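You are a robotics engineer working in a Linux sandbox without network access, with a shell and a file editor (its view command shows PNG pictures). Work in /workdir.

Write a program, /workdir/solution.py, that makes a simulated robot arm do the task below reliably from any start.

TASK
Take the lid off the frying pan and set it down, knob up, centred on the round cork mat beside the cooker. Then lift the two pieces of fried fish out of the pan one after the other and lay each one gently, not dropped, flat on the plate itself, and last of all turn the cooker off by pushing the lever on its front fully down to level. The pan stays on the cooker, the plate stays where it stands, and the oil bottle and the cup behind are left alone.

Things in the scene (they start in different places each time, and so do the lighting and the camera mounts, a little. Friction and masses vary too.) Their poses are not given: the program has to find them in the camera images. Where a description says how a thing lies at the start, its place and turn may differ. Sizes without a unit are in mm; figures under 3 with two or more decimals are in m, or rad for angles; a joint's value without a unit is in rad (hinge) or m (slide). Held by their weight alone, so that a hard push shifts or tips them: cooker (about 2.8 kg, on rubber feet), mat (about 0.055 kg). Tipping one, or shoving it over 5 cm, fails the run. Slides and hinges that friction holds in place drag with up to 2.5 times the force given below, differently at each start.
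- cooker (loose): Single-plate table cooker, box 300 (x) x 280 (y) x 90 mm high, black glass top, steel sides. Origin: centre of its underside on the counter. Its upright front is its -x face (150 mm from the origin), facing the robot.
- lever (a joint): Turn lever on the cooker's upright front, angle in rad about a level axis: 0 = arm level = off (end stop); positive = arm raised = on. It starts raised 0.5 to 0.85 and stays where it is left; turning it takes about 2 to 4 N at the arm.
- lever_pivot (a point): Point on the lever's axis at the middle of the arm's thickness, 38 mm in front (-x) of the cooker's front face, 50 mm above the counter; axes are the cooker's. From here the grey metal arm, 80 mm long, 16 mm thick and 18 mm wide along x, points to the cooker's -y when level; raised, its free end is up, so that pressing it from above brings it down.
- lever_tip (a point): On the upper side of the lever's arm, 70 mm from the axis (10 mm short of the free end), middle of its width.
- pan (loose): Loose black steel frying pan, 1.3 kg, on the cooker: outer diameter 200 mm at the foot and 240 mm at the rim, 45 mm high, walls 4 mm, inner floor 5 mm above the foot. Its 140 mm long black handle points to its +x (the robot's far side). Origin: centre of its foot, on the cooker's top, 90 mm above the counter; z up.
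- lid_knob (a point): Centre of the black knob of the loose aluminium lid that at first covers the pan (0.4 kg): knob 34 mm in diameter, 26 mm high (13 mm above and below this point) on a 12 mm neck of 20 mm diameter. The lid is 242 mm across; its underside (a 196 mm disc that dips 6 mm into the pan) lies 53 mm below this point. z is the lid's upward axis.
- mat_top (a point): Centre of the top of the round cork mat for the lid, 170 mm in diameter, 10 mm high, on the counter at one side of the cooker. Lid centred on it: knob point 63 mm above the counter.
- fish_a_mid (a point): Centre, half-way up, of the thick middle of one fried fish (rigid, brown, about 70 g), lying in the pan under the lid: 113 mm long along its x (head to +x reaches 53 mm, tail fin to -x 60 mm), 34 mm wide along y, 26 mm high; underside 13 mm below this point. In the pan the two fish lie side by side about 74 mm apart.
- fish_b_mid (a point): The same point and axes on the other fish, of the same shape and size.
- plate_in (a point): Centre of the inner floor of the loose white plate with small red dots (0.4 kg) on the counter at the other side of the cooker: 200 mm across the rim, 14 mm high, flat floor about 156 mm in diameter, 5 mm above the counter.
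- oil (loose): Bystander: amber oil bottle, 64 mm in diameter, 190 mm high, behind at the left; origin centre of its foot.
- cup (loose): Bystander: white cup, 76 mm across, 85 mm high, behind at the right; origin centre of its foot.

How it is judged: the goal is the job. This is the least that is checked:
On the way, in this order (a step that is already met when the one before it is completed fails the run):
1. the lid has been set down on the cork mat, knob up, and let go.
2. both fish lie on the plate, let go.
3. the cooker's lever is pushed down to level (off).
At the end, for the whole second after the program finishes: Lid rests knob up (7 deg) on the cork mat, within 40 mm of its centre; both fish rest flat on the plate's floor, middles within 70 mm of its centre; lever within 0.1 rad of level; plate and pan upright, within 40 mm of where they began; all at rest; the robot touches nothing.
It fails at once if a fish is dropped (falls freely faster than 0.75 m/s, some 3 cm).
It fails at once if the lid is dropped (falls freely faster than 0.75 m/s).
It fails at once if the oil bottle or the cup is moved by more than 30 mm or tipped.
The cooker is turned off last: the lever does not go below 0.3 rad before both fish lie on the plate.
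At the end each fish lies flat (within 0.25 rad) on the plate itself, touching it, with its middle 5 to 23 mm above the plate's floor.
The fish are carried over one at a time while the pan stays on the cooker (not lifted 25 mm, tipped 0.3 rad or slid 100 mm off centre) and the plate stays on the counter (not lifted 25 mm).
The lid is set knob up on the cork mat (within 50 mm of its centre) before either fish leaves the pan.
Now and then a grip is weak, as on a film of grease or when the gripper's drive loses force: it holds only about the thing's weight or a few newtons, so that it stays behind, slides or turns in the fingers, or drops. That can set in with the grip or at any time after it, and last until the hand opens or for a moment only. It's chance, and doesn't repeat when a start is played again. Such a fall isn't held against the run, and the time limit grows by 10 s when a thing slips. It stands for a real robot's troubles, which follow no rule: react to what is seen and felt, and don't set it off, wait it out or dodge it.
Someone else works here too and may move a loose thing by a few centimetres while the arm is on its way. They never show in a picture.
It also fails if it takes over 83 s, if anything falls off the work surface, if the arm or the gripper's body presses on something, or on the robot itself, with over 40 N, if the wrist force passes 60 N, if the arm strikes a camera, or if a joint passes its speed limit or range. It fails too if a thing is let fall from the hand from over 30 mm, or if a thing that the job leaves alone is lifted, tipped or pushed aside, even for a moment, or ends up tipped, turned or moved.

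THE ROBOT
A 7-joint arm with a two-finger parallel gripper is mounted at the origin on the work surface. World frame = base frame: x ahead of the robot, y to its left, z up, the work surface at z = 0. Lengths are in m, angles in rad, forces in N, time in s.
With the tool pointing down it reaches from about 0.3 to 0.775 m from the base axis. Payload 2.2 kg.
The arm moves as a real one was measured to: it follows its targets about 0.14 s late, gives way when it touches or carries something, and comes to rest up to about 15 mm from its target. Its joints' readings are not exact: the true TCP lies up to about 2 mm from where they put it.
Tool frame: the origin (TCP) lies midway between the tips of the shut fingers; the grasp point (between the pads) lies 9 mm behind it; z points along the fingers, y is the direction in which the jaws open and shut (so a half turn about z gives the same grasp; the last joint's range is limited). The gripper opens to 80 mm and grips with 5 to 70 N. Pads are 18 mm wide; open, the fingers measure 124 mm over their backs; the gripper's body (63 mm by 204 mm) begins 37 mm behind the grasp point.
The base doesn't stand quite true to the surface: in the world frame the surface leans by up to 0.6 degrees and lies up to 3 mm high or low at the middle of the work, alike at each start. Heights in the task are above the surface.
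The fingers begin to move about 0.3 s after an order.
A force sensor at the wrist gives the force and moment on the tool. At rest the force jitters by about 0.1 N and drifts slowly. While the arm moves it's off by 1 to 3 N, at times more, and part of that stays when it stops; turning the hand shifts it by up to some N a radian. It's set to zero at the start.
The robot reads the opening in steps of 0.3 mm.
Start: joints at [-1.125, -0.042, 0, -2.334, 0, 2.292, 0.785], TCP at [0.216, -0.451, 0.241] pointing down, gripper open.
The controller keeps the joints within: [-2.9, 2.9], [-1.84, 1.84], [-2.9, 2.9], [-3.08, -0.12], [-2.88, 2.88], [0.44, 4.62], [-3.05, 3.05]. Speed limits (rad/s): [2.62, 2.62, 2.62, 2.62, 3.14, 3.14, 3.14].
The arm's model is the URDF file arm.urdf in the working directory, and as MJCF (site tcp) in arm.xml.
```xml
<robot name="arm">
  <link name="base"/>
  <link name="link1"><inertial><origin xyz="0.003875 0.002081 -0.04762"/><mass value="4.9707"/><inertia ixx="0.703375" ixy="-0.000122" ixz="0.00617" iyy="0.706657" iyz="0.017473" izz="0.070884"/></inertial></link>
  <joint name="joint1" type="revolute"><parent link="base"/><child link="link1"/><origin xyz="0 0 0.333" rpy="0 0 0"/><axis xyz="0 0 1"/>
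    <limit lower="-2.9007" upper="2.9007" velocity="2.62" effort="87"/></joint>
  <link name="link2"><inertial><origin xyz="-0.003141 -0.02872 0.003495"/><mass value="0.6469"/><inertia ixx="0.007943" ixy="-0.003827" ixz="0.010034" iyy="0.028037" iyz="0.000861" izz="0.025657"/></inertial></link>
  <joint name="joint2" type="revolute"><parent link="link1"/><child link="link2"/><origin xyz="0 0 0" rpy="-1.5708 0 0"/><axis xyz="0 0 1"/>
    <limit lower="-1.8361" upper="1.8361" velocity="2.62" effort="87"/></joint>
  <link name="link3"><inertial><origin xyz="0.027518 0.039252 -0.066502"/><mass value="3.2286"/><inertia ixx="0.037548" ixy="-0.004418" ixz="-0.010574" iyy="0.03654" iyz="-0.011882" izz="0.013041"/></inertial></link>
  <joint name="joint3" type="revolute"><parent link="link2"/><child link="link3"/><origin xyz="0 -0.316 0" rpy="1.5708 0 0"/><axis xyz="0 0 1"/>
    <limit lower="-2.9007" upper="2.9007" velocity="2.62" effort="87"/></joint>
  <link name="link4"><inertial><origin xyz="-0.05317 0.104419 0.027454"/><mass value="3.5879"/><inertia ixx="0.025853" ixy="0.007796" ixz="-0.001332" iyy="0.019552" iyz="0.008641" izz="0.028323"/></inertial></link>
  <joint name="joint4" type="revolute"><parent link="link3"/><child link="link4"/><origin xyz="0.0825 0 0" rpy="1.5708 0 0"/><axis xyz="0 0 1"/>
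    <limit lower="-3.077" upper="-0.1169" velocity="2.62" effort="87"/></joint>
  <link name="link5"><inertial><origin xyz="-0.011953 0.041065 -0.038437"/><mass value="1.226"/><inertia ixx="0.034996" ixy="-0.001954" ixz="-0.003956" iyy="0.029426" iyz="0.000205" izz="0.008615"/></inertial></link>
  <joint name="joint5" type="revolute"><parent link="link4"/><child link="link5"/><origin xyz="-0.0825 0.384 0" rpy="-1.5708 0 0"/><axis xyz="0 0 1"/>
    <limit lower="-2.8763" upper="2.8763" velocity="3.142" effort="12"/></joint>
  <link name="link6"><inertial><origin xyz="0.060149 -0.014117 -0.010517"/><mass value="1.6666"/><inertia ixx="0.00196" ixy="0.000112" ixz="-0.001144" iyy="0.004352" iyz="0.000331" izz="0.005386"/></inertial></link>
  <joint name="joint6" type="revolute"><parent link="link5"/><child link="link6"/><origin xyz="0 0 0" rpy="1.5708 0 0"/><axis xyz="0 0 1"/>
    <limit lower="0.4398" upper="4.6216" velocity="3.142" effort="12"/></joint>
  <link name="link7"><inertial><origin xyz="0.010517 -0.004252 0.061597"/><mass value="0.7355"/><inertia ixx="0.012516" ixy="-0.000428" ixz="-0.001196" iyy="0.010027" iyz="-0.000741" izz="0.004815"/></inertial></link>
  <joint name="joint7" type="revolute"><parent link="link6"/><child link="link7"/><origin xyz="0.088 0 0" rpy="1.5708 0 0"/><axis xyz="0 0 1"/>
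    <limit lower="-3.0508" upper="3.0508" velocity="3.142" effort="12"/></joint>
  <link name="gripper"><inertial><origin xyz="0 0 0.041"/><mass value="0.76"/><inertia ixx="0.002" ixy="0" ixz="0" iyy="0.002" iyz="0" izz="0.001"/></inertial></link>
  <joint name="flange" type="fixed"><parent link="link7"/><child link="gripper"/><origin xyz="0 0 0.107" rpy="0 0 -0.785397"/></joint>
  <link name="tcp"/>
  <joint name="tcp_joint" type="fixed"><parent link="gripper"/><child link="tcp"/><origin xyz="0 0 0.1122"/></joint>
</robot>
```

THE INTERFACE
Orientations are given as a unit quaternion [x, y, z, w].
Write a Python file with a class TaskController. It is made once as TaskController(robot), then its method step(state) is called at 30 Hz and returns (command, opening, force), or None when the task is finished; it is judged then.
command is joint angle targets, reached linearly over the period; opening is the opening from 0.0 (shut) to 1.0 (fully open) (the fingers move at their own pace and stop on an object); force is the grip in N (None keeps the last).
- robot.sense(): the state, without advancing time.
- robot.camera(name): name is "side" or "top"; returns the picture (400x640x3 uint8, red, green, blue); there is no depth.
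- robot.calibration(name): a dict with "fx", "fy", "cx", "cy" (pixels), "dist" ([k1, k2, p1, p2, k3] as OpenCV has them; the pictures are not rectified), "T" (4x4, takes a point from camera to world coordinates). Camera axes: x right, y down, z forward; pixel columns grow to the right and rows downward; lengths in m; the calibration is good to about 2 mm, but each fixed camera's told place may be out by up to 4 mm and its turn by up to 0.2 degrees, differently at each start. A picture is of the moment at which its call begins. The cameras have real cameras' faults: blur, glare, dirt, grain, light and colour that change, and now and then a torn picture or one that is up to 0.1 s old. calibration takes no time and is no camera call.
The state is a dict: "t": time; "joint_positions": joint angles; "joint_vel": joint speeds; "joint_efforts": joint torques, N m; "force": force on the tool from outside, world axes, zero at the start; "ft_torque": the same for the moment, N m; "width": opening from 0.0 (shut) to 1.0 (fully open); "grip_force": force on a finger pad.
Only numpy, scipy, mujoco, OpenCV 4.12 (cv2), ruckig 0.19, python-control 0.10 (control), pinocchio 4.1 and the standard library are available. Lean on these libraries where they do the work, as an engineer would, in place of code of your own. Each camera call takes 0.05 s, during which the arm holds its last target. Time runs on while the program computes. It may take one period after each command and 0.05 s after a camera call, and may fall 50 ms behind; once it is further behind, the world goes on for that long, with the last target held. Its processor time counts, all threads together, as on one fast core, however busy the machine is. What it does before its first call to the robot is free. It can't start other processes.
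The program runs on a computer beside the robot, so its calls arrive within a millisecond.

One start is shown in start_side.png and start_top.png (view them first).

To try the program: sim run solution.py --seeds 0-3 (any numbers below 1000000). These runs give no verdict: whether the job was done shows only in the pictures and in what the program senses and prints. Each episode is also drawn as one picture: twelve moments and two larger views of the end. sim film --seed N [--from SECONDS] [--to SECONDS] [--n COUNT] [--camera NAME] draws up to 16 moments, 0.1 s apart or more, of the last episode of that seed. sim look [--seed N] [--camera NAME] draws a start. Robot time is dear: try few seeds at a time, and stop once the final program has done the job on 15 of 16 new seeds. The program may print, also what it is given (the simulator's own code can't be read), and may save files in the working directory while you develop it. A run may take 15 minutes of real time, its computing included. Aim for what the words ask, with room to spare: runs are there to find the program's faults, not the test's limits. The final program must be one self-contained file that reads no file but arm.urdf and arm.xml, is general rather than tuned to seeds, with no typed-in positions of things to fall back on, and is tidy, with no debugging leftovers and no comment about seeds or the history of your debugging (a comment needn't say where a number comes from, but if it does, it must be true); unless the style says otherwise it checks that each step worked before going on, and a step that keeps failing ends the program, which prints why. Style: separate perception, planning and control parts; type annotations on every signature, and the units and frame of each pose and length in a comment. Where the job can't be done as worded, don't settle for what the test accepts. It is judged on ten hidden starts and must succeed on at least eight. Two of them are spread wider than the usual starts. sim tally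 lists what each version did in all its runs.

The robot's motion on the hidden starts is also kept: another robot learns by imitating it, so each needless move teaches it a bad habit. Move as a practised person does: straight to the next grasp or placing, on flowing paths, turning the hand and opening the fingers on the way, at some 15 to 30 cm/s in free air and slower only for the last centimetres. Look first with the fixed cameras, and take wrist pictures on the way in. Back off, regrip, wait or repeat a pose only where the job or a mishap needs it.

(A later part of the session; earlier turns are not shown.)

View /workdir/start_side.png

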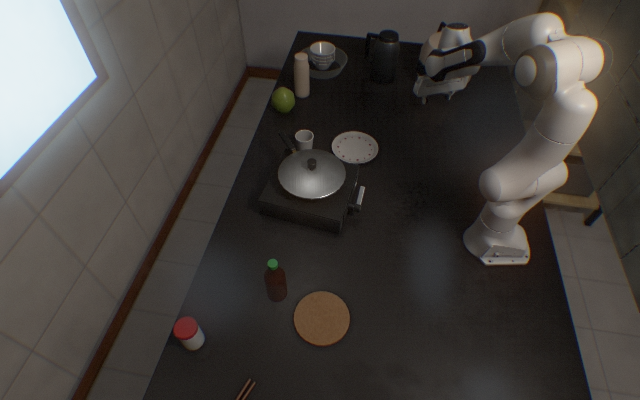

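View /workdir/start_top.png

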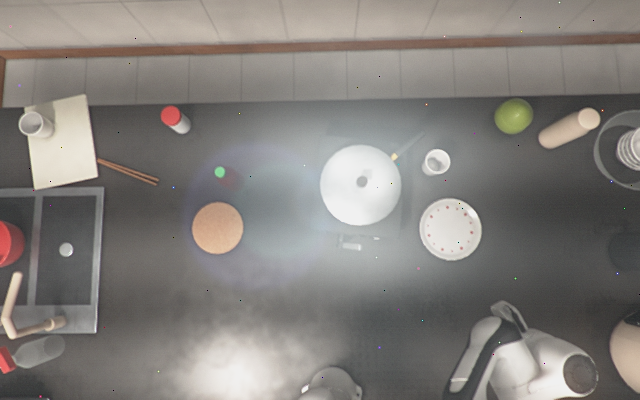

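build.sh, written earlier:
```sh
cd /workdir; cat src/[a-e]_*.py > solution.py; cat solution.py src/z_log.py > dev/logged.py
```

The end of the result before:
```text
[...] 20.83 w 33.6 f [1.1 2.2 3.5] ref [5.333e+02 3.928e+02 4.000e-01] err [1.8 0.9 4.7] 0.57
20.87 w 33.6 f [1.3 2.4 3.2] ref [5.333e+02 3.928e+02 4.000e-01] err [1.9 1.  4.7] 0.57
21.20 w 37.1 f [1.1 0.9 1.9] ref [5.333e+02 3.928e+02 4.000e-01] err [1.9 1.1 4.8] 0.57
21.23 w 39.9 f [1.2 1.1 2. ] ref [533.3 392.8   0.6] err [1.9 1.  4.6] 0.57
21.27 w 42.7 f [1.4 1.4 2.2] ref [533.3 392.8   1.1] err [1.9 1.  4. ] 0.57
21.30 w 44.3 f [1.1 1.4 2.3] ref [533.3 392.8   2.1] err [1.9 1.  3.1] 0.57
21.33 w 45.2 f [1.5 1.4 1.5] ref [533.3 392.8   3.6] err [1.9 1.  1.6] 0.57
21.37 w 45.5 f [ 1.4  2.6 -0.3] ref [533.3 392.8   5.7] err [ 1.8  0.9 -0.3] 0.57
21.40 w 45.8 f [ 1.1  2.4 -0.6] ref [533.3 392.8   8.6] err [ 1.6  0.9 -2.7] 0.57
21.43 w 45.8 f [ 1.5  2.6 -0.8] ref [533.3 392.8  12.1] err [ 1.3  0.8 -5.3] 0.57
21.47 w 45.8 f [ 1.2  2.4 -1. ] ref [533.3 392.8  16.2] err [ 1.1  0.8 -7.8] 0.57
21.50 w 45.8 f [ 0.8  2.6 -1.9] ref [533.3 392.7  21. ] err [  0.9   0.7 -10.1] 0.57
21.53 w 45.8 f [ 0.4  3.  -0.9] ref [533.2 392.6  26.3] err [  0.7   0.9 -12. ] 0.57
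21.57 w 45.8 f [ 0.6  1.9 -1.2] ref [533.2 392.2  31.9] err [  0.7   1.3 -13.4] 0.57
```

```bash
cd /workdir && cp solution.py dev/v14.py && PYTHONPATH=dev python - <<'EOF'
from ed import Ed
e=Ed('d_control.py')
e.rep('''    def command(self, pose: Array, due: float, step: float''','''    def rest_at(self, pose: Array) -> None:
        """Take the hand to be at rest in a pose, so that the next command neither drives nor brakes it."""
        due, previous = self.wanted.pop()
        self.wanted.append((due, self.kinematics.inverse(pose, previous)))
        self.speed = np.zeros(7)

    def command(self, pose: Array, due: float, step: float''')
e.rep('''    @property
    def time(self)''','''    def ease_off(self) -> None:
        """Stay at the present height without pressing down, so that opening fingers drag nothing along."""
        pose = self.reference.pose
        pose[2] = self.tcp[2] + 0.0015
        self.reference.stop_at(pose)
        self.servo.rest_at(pose)

    @property
    def time(self)''').save()
e=Ed('e_task.py')
e.rep("end - np.r_[0.012 * UP, 0, 0, 0], TOUCH_SPEED","end - np.r_[0.022 * UP, 0, 0, 0], TOUCH_SPEED")
e.rep('''                self.arm.load, self.arm.opening = 0.0, opening
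''','''                self.arm.ease_off()
                self.arm.load, self.arm.opening = 0.0, opening
''').save()
EOF
sh build.sh
for s in 101 106 114; do sim film --seed $s --from 0 --to 26 --n 2 --camera top; done; python -c "
import cv2,glob
for f in glob.glob('pics/part_*_1[01]?.png'): print(f,cv2.imread(f).shape)"
cat > dev/rel.py <<'EOF'
import pickle,numpy as np,sys
sys.path.insert(0,'.')
import solution as S
K=S.Kinematics()
for n in sys.argv[1:]:
    L=pickle.load(open(f'data/run{n}.pkl','rb'))['log']
    for i in range(1,len(L)-1):
        if L[i-1][1][1]==0 and L[i][1][1]>0 and L[i][0]['width']>.3:
            print(n,'%.1f'%L[i][0]['t'],'z',[round(K.forward(s['joint_positions'])[0][2]*1e3,1).item() for s,*_ in L[i-2:i+7]],'fz',[round(s['force'][2],1).item() for s,*_ in L[i-2:i+7]])
EOF
sim run dev/logged.py --seeds 1,114,101 | grep -v drawn
```

```text
picture: /workdir/pics/part_2_101.png
picture: /workdir/pics/part_3_106.png
picture: /workdir/pics/part_4_114.png
pics/part_3_106.png (450, 1200, 3)
pics/part_1_114.png (900, 1200, 3)
pics/part_4_114.png (450, 1200, 3)
pics/part_2_101.png (450, 1200, 3)
seed 1: ran (26.01 s, 0.33 s of it while the program computed)
  peaks (forces smoothed over 0.04 s; joint_speed as a share of its limit): {'wrist_N': 11.84, 'joint_speed': 0.31}
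  printed:
    id 23661 t 24.6 lid-mat [-14.9   0.5] True fish [([-5.0, -38.0], True), ([6.0, 33.0], True)]
seed 114: ran (27.57 s, 0.1 s of it while the program computed)
  peaks (forces smoothed over 0.04 s; joint_speed as a share of its limit): {'wrist_N': 13.48, 'joint_speed': 0.26}
  printed:
    id 40981 t 26.2 lid-mat [-13.2   3.2] True fish [([-3.0, 38.0], True), ([5.0, -33.0], True)]
seed 101: ran (25.75 s, 0.17 s of it while the program computed)
  peaks (forces smoothed over 0.04 s; joint_speed as a share of its limit): {'wrist_N': 13.4, 'joint_speed': 0.34}
  printed:
    id 21914 t 24.3 lid-mat [0.4 0.3] True fish [([13.0, 31.0], True), ([-13.0, -37.0], True)]
3 run
```

```bash
cd /workdir && python dev/rel.py 23661 40981 21914; sim tally | tail -2
for s in 100 102 103 104 105 107 108 109 110 111 112 113 115; do sim film --seed $s --from 0 --to 24.5 --n 2 --camera top >/dev/null; done
cat > dev/filmshift.py <<'EOF'
import cv2,glob,sys,numpy as np
def blobs(im,kind):
    f=im.astype('f4')
    if kind=='oil': g=f[...,1]-f[...,2]; m=g>30; lo,hi=30,200
    else: g=cv2.morphologyEx(f.min(2),cv2.MORPH_CLOSE,np.ones((5,5))); m=g>150; lo,hi=(2500,4400) if kind=='plate' else (250,900)
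    m=m.astype('u1'); cs,_=cv2.findContours(m,cv2.RETR_EXTERNAL,cv2.CHAIN_APPROX_NONE); out=[]
    for c in cs:
        h=cv2.convexHull(c); a=cv2.contourArea(h); (x,y),r=cv2.minEnclosingCircle(c)
        if lo<a<hi and a>.72*np.pi*r*r and 120<x<(500 if kind=='plate' else 470): M=cv2.moments(h); out.append((M['m10']/M['m00'],M['m01']/M['m00']))
    return np.array(out).reshape(-1,2)
for s in sys.argv[1:]:
    f=sorted(glob.glob(f'pics/part_*_{s}.png'),key=lambda f:int(f.split('_')[1]))[-1]; im=cv2.imread(f); r=[]
    for k in ('plate','oil','cup'):
        a,b=blobs(im[:,:600],k),blobs(im[:,600:],k)
        d=np.linalg.norm(a[:,None]-b[None],axis=-1)
        r.append('%s %s'%(k,(d[d<12]*2.9).round(1)))
    print(s,*r)
EOF
python dev/filmshift.py $(seq 100 115)
```

```text
23661 7.8 z [54.0, 52.9, 53.0, 53.1, 53.1, 53.2, 53.3, 53.5, 54.0] fz [-4.7, 7.7, -2.1, -2.6, 0.5, 0.4, -0.1, -0.5, -0.6]
23661 14.3 z [13.8, 13.7, 13.7, 13.7, 13.8, 13.8, 13.8, 13.9, 14.4] fz [1.7, 3.5, 5.9, 5.1, -0.1, 0.1, -0.2, -0.5, -0.7]
23661 20.2 z [12.9, 12.7, 12.7, 12.8, 12.8, 12.8, 12.8, 12.9, 13.3] fz [-0.1, 9.2, 6.2, 3.9, -0.1, 0.2, -0.0, -0.5, -0.7]
40981 7.7 z [57.7, 57.7, 57.7, 57.7, 57.7, 57.7, 57.7, 57.8, 58.2] fz [-1.9, -1.1, -0.2, 0.8, -0.1, -0.1, -0.1, -0.4, -0.8]
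40981 14.7 z [8.9, 8.8, 8.8, 8.9, 8.9, 8.9, 8.9, 9.0, 9.4] fz [1.8, 6.6, 6.5, 5.6, 0.0, 0.1, -0.4, -0.4, -0.7]
40981 21.1 z [9.8, 9.7, 9.7, 9.8, 9.8, 9.8, 9.8, 9.9, 10.4] fz [-0.8, 3.1, 3.7, 0.8, -0.2, -0.2, -0.2, -0.7, -1.2]
21914 6.6 z [53.1, 53.0, 53.0, 53.0, 53.0, 53.0, 53.0, 53.1, 53.5] fz [-2.1, -1.0, 0.1, 0.1, 0.5, 0.0, 0.3, -0.3, -0.4]
21914 13.3 z [13.6, 13.6, 13.6, 13.6, 13.7, 13.7, 13.7, 13.8, 14.2] fz [1.7, 5.2, 5.4, 5.3, 0.0, 0.1, 0.0, -0.5, -1.0]
21914 20.0 z [14.6, 13.6, 12.8, 13.0, 13.1, 13.1, 13.1, 13.2, 13.7] fz [-0.4, -0.7, 29.5, 1.5, 0.1, -0.0, 0.0, -0.5, -1.1]
version 16, dev/logged.py: 3 runs, on seeds 1,101,114; peak wrist force 14 N, highest fall 0 mm, largest shift of a thing to be left alone 0 mm
The program as it stands hasn't run.
100 plate [0.] oil [0.2] cup [2.1]
101 plate [0.4] oil [0.] cup [0.3 0. ]
102 plate [0.] oil [0.] cup []
103 plate [0.2] oil [0.1] cup [5.5]
104 plate [] oil [0.1] cup [0.1]
105 plate [0.] oil [0.1] cup [0.8]
106 plate [] oil [0.6] cup [2.4]
107 plate [0.] oil [0.1] cup [6.2]
108 plate [0.1] oil [0.1] cup [0.1]
109 plate [4.4] oil [0.4] cup [1.5]
110 plate [0.4] oil [0.] cup []
111 plate [] oil [0.] cup []
112 plate [0.1] oil [0.3] cup [0.2]
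113 plate [0.4] oil [0.4] cup [6.5]
114 plate [0.] oil [0.] cup [1.]
115 plate [0.] oil [0.7] cup [0.]
```

```bash
cd /workdir && sim run dev/logged.py --seeds 109 | tee /tmp/o | grep -v drawn; python dev/rel.py $(grep -o 'id [0-9]*' /tmp/o | grep -o '[0-9]*'); sim tally | tail -2
```

```text
seed 109: ran (25.27 s, 0.17 s of it while the program computed)
  peaks (forces smoothed over 0.04 s; joint_speed as a share of its limit): {'wrist_N': 12.41, 'joint_speed': 0.3}
  printed:
    id 6648 t 23.9 lid-mat [-0.3  0.2] True fish [([2.0, 33.0], True), ([0.0, -38.0], True)]
1 run
6648 7.2 z [52.3, 52.3, 52.3, 52.3, 52.3, 52.3, 52.3, 52.4, 52.8] fz [-1.6, -1.1, -0.4, -0.4, 0.7, 0.2, 0.2, -0.2, -0.6]
6648 13.7 z [13.7, 13.6, 13.6, 13.6, 13.7, 13.7, 13.7, 13.8, 14.4] fz [0.7, 5.4, 5.0, 4.1, 0.2, 0.3, 0.0, -0.5, -0.7]
6648 19.7 z [13.1, 13.1, 13.1, 13.1, 13.2, 13.1, 13.1, 13.3, 13.7] fz [1.7, 8.1, 5.2, 4.2, 0.0, 0.1, -0.1, -0.5, -0.3]
version 16, dev/logged.py: 4 runs, on seeds 1,101,109,114; peak wrist force 14 N, highest fall 0 mm, largest shift of a thing to be left alone 0 mm
The program as it stands hasn't run.
```

```bash
cd /workdir && sh build.sh && md5sum solution.py && awk 'length>120{print NR}' solution.py; diff dev/v14.py solution.py; sim tally | tail -2; sim run solution.py --seeds 116-123 2>&1 | grep -v drawn; python - <<'EOF'
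import cv2,numpy as np,glob
ims=[cv2.imread(glob.glob(f'/workdir/pics/film_*_{s}.png')[0])[675:] for s in range(116,124)]
cv2.imwrite('/workdir/pics/e1.png',np.vstack(ims[:4]));cv2.imwrite('/workdir/pics/e2.png',np.vstack(ims[4:]))
EOF
sim tally | tail -1
```

View /workdir/pics/e1.png

View /workdir/pics/e2.png

```text
4fdb481a56ac5691b71faa1ef2d5ca26  solution.py
959a960,965
>     def rest_at(self, pose: Array) -> None:
>         """Take the hand to be at rest in a pose, so that the next command neither drives nor brakes it."""
>         due, previous = self.wanted.pop()
>         self.wanted.append((due, self.kinematics.inverse(pose, previous)))
>         self.speed = np.zeros(7)
> 
1021a1028,1034
>     def ease_off(self) -> None:
>         """Stay at the present height without pressing down, so that opening fingers drag nothing along."""
>         pose = self.reference.pose
>         pose[2] = self.tcp[2] + 0.0015
>         self.reference.stop_at(pose)
>         self.servo.rest_at(pose)
> 
1344c1357
<         onward = np.r_[end - np.r_[0.012 * UP, 0, 0, 0], TOUCH_SPEED][None]
---
>         onward = np.r_[end - np.r_[0.022 * UP, 0, 0, 0], TOUCH_SPEED][None]
1358a1372
>                 self.arm.ease_off()
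version 16, dev/logged.py: 4 runs, on seeds 1,101,109,114; peak wrist force 14 N, highest fall 0 mm, largest shift of a thing to be left alone 0 mm
The program as it stands hasn't run.
seed 116: ran (27.13 s, 0.08 s of it while the program computed)
  peaks (forces smoothed over 0.04 s; joint_speed as a share of its limit): {'wrist_N': 11.57, 'joint_speed': 0.31}
  printed:
    Gripping again at 17.6 s: the grip went weak
seed 117: ran (26.27 s, 0.05 s of it while the program computed)
  peaks (forces smoothed over 0.04 s; joint_speed as a share of its limit): {'wrist_N': 15.4, 'joint_speed': 0.32}; upsets: ['mat was moved 29 mm at 0.7 s']
  printed:
    Gripping again at 16.7 s: the grip went weak
seed 118: ran (26.68 s, 0.28 s of it while the program computed)
  peaks (forces smoothed over 0.04 s; joint_speed as a share of its limit): {'wrist_N': 12.09, 'joint_speed': 0.32}; upsets: ['mat was moved 15 mm at 5.5 s']
seed 119: ran (25.24 s, 0.36 s of it while the program computed)
  peaks (forces smoothed over 0.04 s; joint_speed as a share of its limit): {'wrist_N': 14.28, 'joint_speed': 0.47}; upsets: ['mat was moved 27 mm at 5.8 s']
seed 120: ran (25.19 s, 0.16 s of it while the program computed)
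  peaks (forces smoothed over 0.04 s; joint_speed as a share of its limit): {'wrist_N': 13.17, 'joint_speed': 0.29}
seed 121: ran (27.92 s, 0.17 s of it while the program computed)
  peaks (forces smoothed over 0.04 s; joint_speed as a share of its limit): {'wrist_N': 12.49, 'joint_speed': 0.32}; upsets: ['mat was moved 15 mm at 5.8 s']
seed 122: ran (25.16 s, 0.21 s of it while the program computed)
  peaks (forces smoothed over 0.04 s; joint_speed as a share of its limit): {'wrist_N': 13.66, 'joint_speed': 0.48}; upsets: ['mat was moved 25 mm at 5.3 s']
seed 123: ran (27.67 s, 0.09 s of it while the program computed)
  peaks (forces smoothed over 0.04 s; joint_speed as a share of its limit): {'wrist_N': 10.91, 'joint_speed': 0.38}; upsets: ['mat was moved 18 mm at 0.7 s']
8 run
version 17, solution.py as it stands: 8 runs, on seeds 116-123; peak wrist force 15 N, highest fall 0 mm, largest shift of a thing to be left alone 0 mm
```

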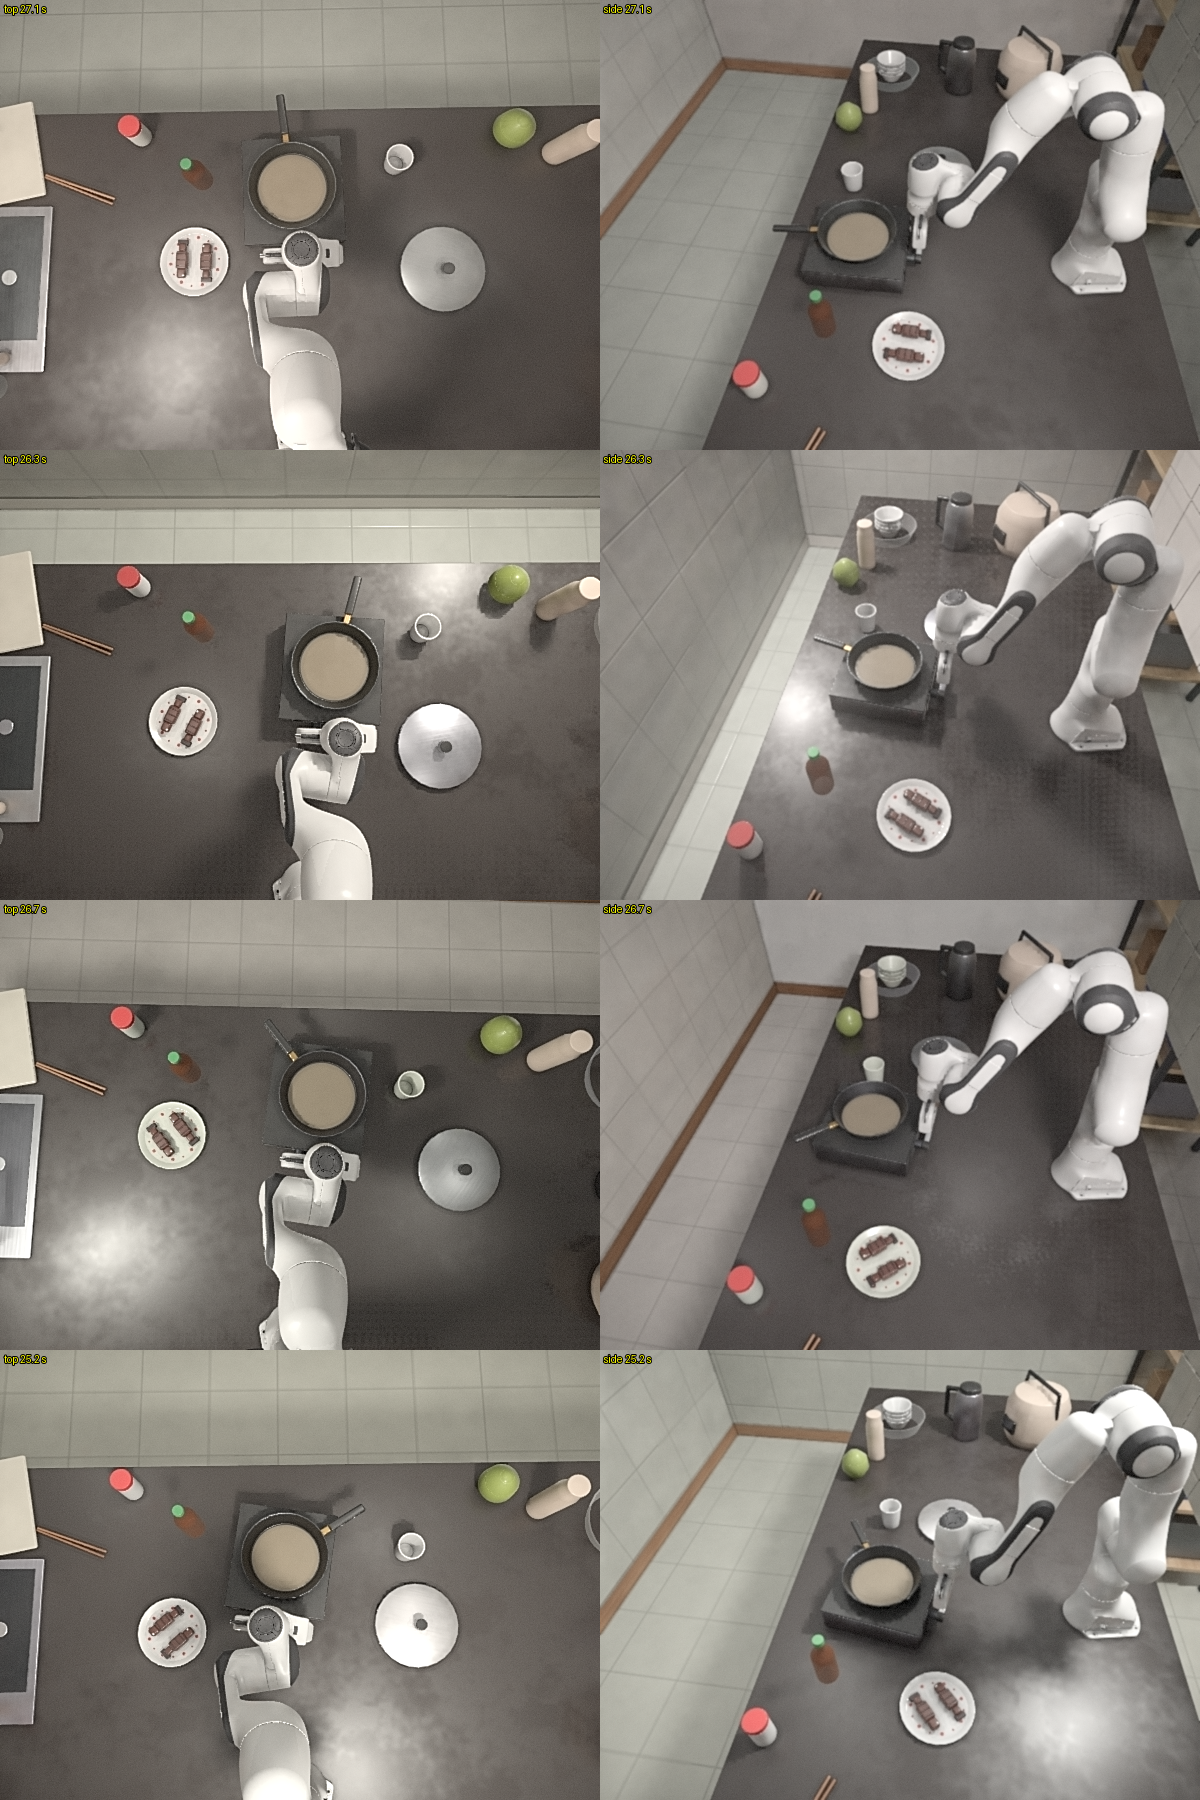

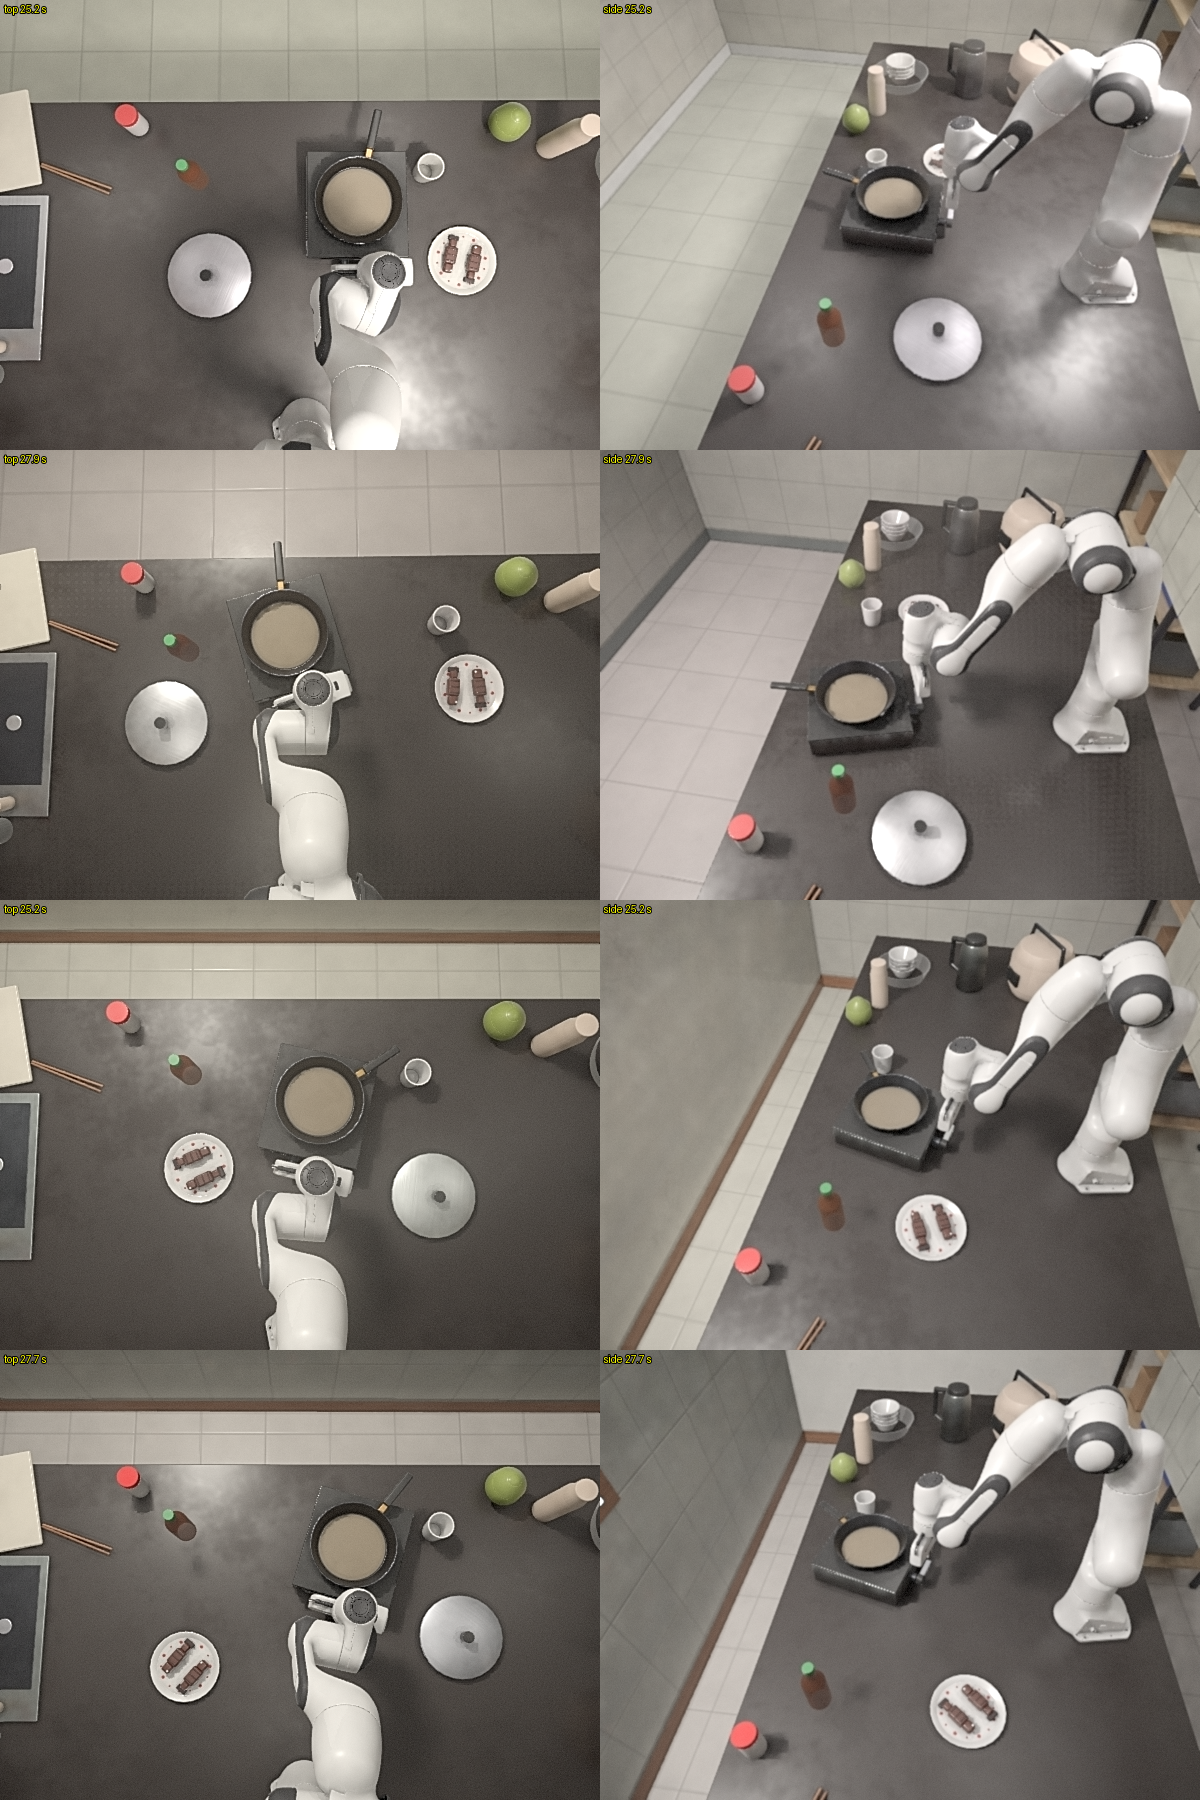

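```bash
cd /workdir && sim run solution.py --seeds 124-131 2>&1 | grep -v drawn; python - <<'EOF'
import cv2,numpy as np,glob
ims=[cv2.imread(glob.glob(f'/workdir/pics/film_*_{s}.png')[0])[675:] for s in range(124,132)]
cv2.imwrite('/workdir/pics/e1.png',np.vstack(ims[:4]));cv2.imwrite('/workdir/pics/e2.png',np.vstack(ims[4:]))
EOF
sim tally | tail -1; md5sum solution.py
```

View /workdir/pics/e1.png

View /workdir/pics/e2.png

```text
seed 124: ran (3.81 s, 0.21 s of it while the program computed)
  peaks (forces smoothed over 0.04 s; joint_speed as a share of its limit): {'wrist_N': 0.53, 'joint_speed': 0.03}
  printed:
    Trying again at 0.0 s: cannot find the lever in the pictures
    Trying again at 0.7 s: cannot find the lever in the pictures
    Trying again at 1.5 s: cannot find the lever in the pictures
    Stopped at 2.2 s after 4 tries: cannot find the lever in the pictures
seed 125: ran (25.15 s, 0.07 s of it while the program computed)
  peaks (forces smoothed over 0.04 s; joint_speed as a share of its limit): {'wrist_N': 12.74, 'joint_speed': 0.29}; upsets: ['mat was moved 32 mm at 5.6 s']
seed 126: ran (26.92 s, 0.12 s of it while the program computed)
  peaks (forces smoothed over 0.04 s; joint_speed as a share of its limit): {'wrist_N': 13.47, 'joint_speed': 0.33}; upsets: ['mat was moved 18 mm at 5.4 s']
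seed 127: ran (27.63 s, 0.28 s of it while the program computed)
  peaks (forces smoothed over 0.04 s; joint_speed as a share of its limit): {'wrist_N': 13.89, 'joint_speed': 0.27}
seed 128: ran (25.25 s, 0.23 s of it while the program computed)
  peaks (forces smoothed over 0.04 s; joint_speed as a share of its limit): {'wrist_N': 13.05, 'joint_speed': 0.3}
seed 129: ran (26.47 s, 0.16 s of it while the program computed)
  peaks (forces smoothed over 0.04 s; joint_speed as a share of its limit): {'wrist_N': 12.46, 'joint_speed': 0.28}
seed 130: ran (26.36 s, 0.34 s of it while the program computed)
  peaks (forces smoothed over 0.04 s; joint_speed as a share of its limit): {'wrist_N': 11.77, 'joint_speed': 0.25}; upsets: ['mat was moved 34 mm at 5.5 s']
seed 131: ran (26.26 s, 0.36 s of it while the program computed)
  peaks (forces smoothed over 0.04 s; joint_speed as a share of its limit): {'wrist_N': 13.61, 'joint_speed': 0.32}
8 run
version 17, solution.py as it stands: 16 runs, on seeds 116-131; peak wrist force 15 N, highest fall 0 mm, largest shift of a thing to be left alone 0 mm
4fdb481a56ac5691b71faa1ef2d5ca26  solution.py
```

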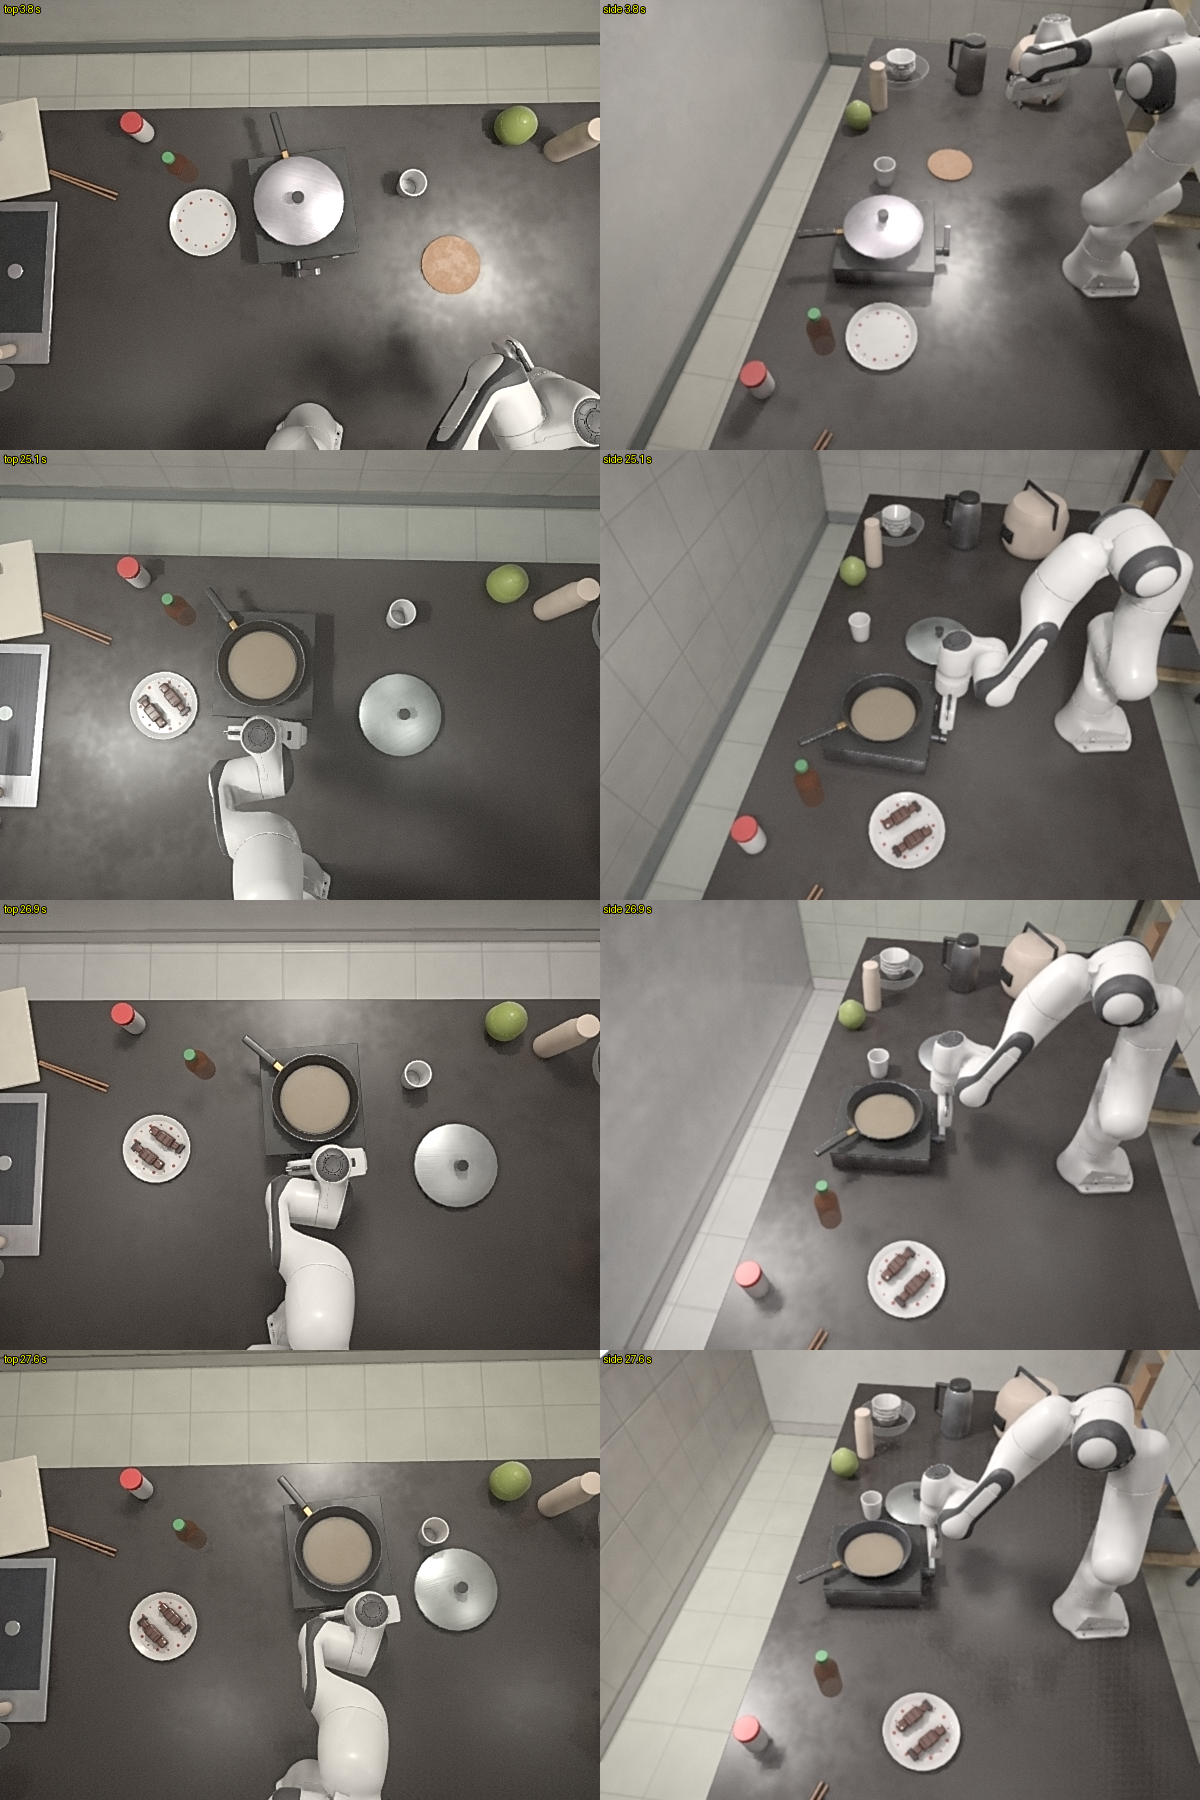

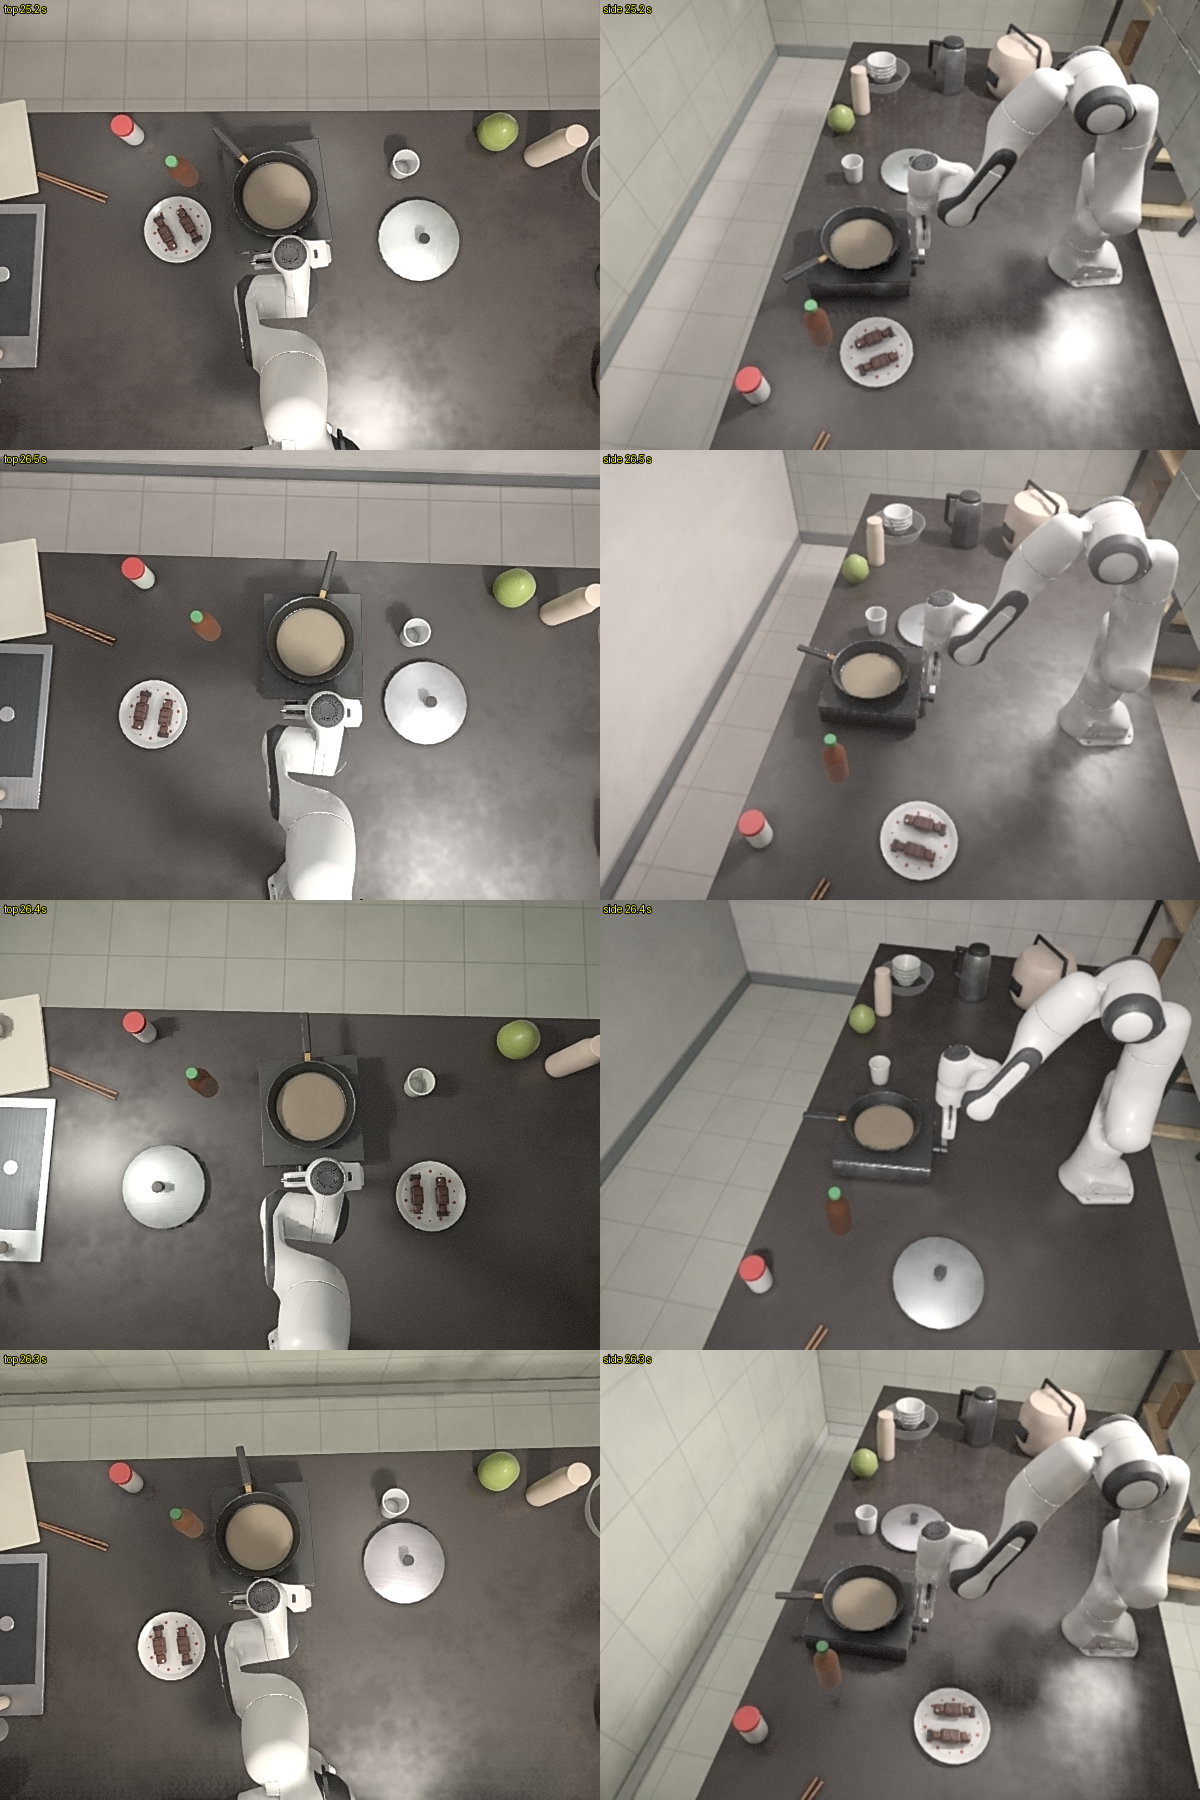

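```bash
cd /workdir && cat > dev/centre.py <<'EOF'
import cv2,subprocess,numpy as np
T={116:0,117:1.0,118:5.65,119:5.95,120:0,121:5.95,122:5.45,123:1.0,125:5.75,126:5.55,127:0,128:0,129:0,130:5.65,131:0}
def ransac(P,lo,hi):
    rng=np.random.default_rng(0);best=(0,)
    def circ(Q):
        s=np.linalg.lstsq(np.c_[2*Q,np.ones(len(Q))],(Q**2).sum(1),rcond=None)[0];return s[:2],np.sqrt(max(s[2]+s[:2]@s[:2],0))
    for _ in range(1500):
        c,r=circ(P[rng.choice(len(P),3,replace=False)])
        if lo<r<hi:
            i=np.abs(np.linalg.norm(P-c,axis=1)-r)<1
            if i.sum()>best[0]:best=(i.sum(),*circ(P[i]))
    return best
tiles=[]
for s,t in T.items():
    f=subprocess.run(f'sim film --seed {s} --from {t} --to 24.8 --n 2 --camera top',shell=True,capture_output=True,text=True).stdout.split()[-1]
    im=cv2.imread(f);a,b=im[:,:600],im[:,600:]
    g=cv2.GaussianBlur(a.astype('f4'),(0,0),.8);m=((g[...,2]-g[...,0]>38)&(g[...,2]>120)).astype('u1')
    m=cv2.morphologyEx(m,cv2.MORPH_OPEN,np.ones((5,5)))
    cs=[c[:,0].astype(float) for c in cv2.findContours(m,cv2.RETR_EXTERNAL,cv2.CHAIN_APPROX_NONE)[0] if len(c)>40 and not 240<c[:,0,0].mean()<375 and 110<c[:,0,0].mean()<520 and c[:,0,1].mean()>170]
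    n,c,r=max((ransac(P,26,31) for P in cs),key=lambda x:x[0],default=(0,)) if cs else (0,None,0)
    if not n: print(s,'mat not seen');continue
    e=cv2.Canny(cv2.GaussianBlur(cv2.cvtColor(b,6),(0,0),1.2),50,110);P=np.argwhere(e)[:,::-1].astype(float);P=P[np.abs(np.linalg.norm(P-c,axis=1)-41)<14]
    n2,c2,r2=ransac(P,38,45)
    print(s,'offset mm %.0f'%(np.linalg.norm(c2-c)*121/r2),n,round(r,1),n2,round(r2,1))
    x,y=c.astype(int);pair=[]
    for p in (a,b):
        p=p.copy();cv2.circle(p,tuple((c*16).astype(int).tolist()),int(r*16),(0,255,0),1,16,4);pair.append(p[y-60:y+60,x-60:x+60])
    tile=np.hstack(pair);cv2.putText(tile,str(s),(2,12),0,.45,(0,255,255));tiles.append(tile)
tiles+=[0*tiles[0]]*(-len(tiles)%5)
cv2.imwrite('pics/z.png',np.vstack([np.hstack(tiles[i:i+5]) for i in range(0,len(tiles),5)]))
EOF
python dev/centre.py; md5sum solution.py
```

View /workdir/pics/z.png

```text
116 offset mm 2 168 29.9 252 42.3
117 offset mm 3 125 28.8 246 41.8
118 offset mm 10 37 25.0 253 40.7
119 offset mm 8 34 27.1 264 41.3
120 offset mm 3 162 28.6 296 41.7
121 mat not seen
122 mat not seen
123 offset mm 6 120 28.5 207 40.8
125 offset mm 23 21 18.5 291 40.9
126 mat not seen
127 offset mm 6 158 28.7 235 41.1
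128 offset mm 1 156 27.2 274 40.3
129 offset mm 2 162 28.6 266 41.0
130 offset mm 5 51 27.9 244 41.2
131 offset mm 2 158 27.7 280 40.2
4fdb481a56ac5691b71faa1ef2d5ca26  solution.py
```

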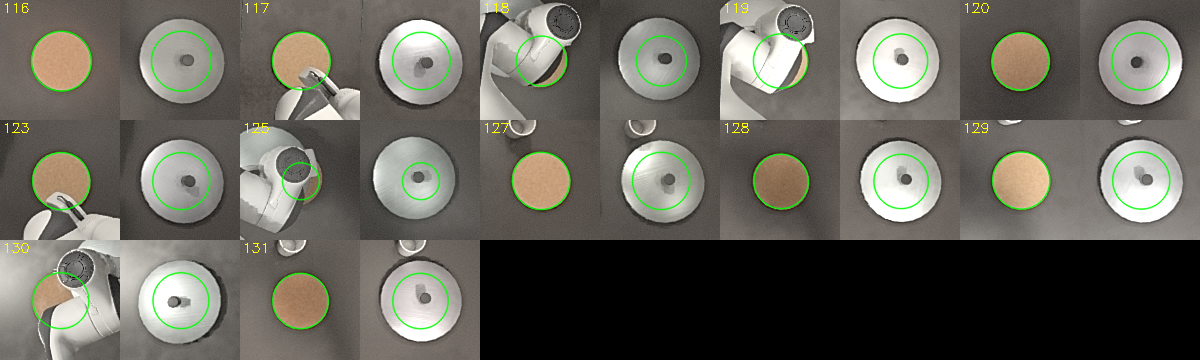

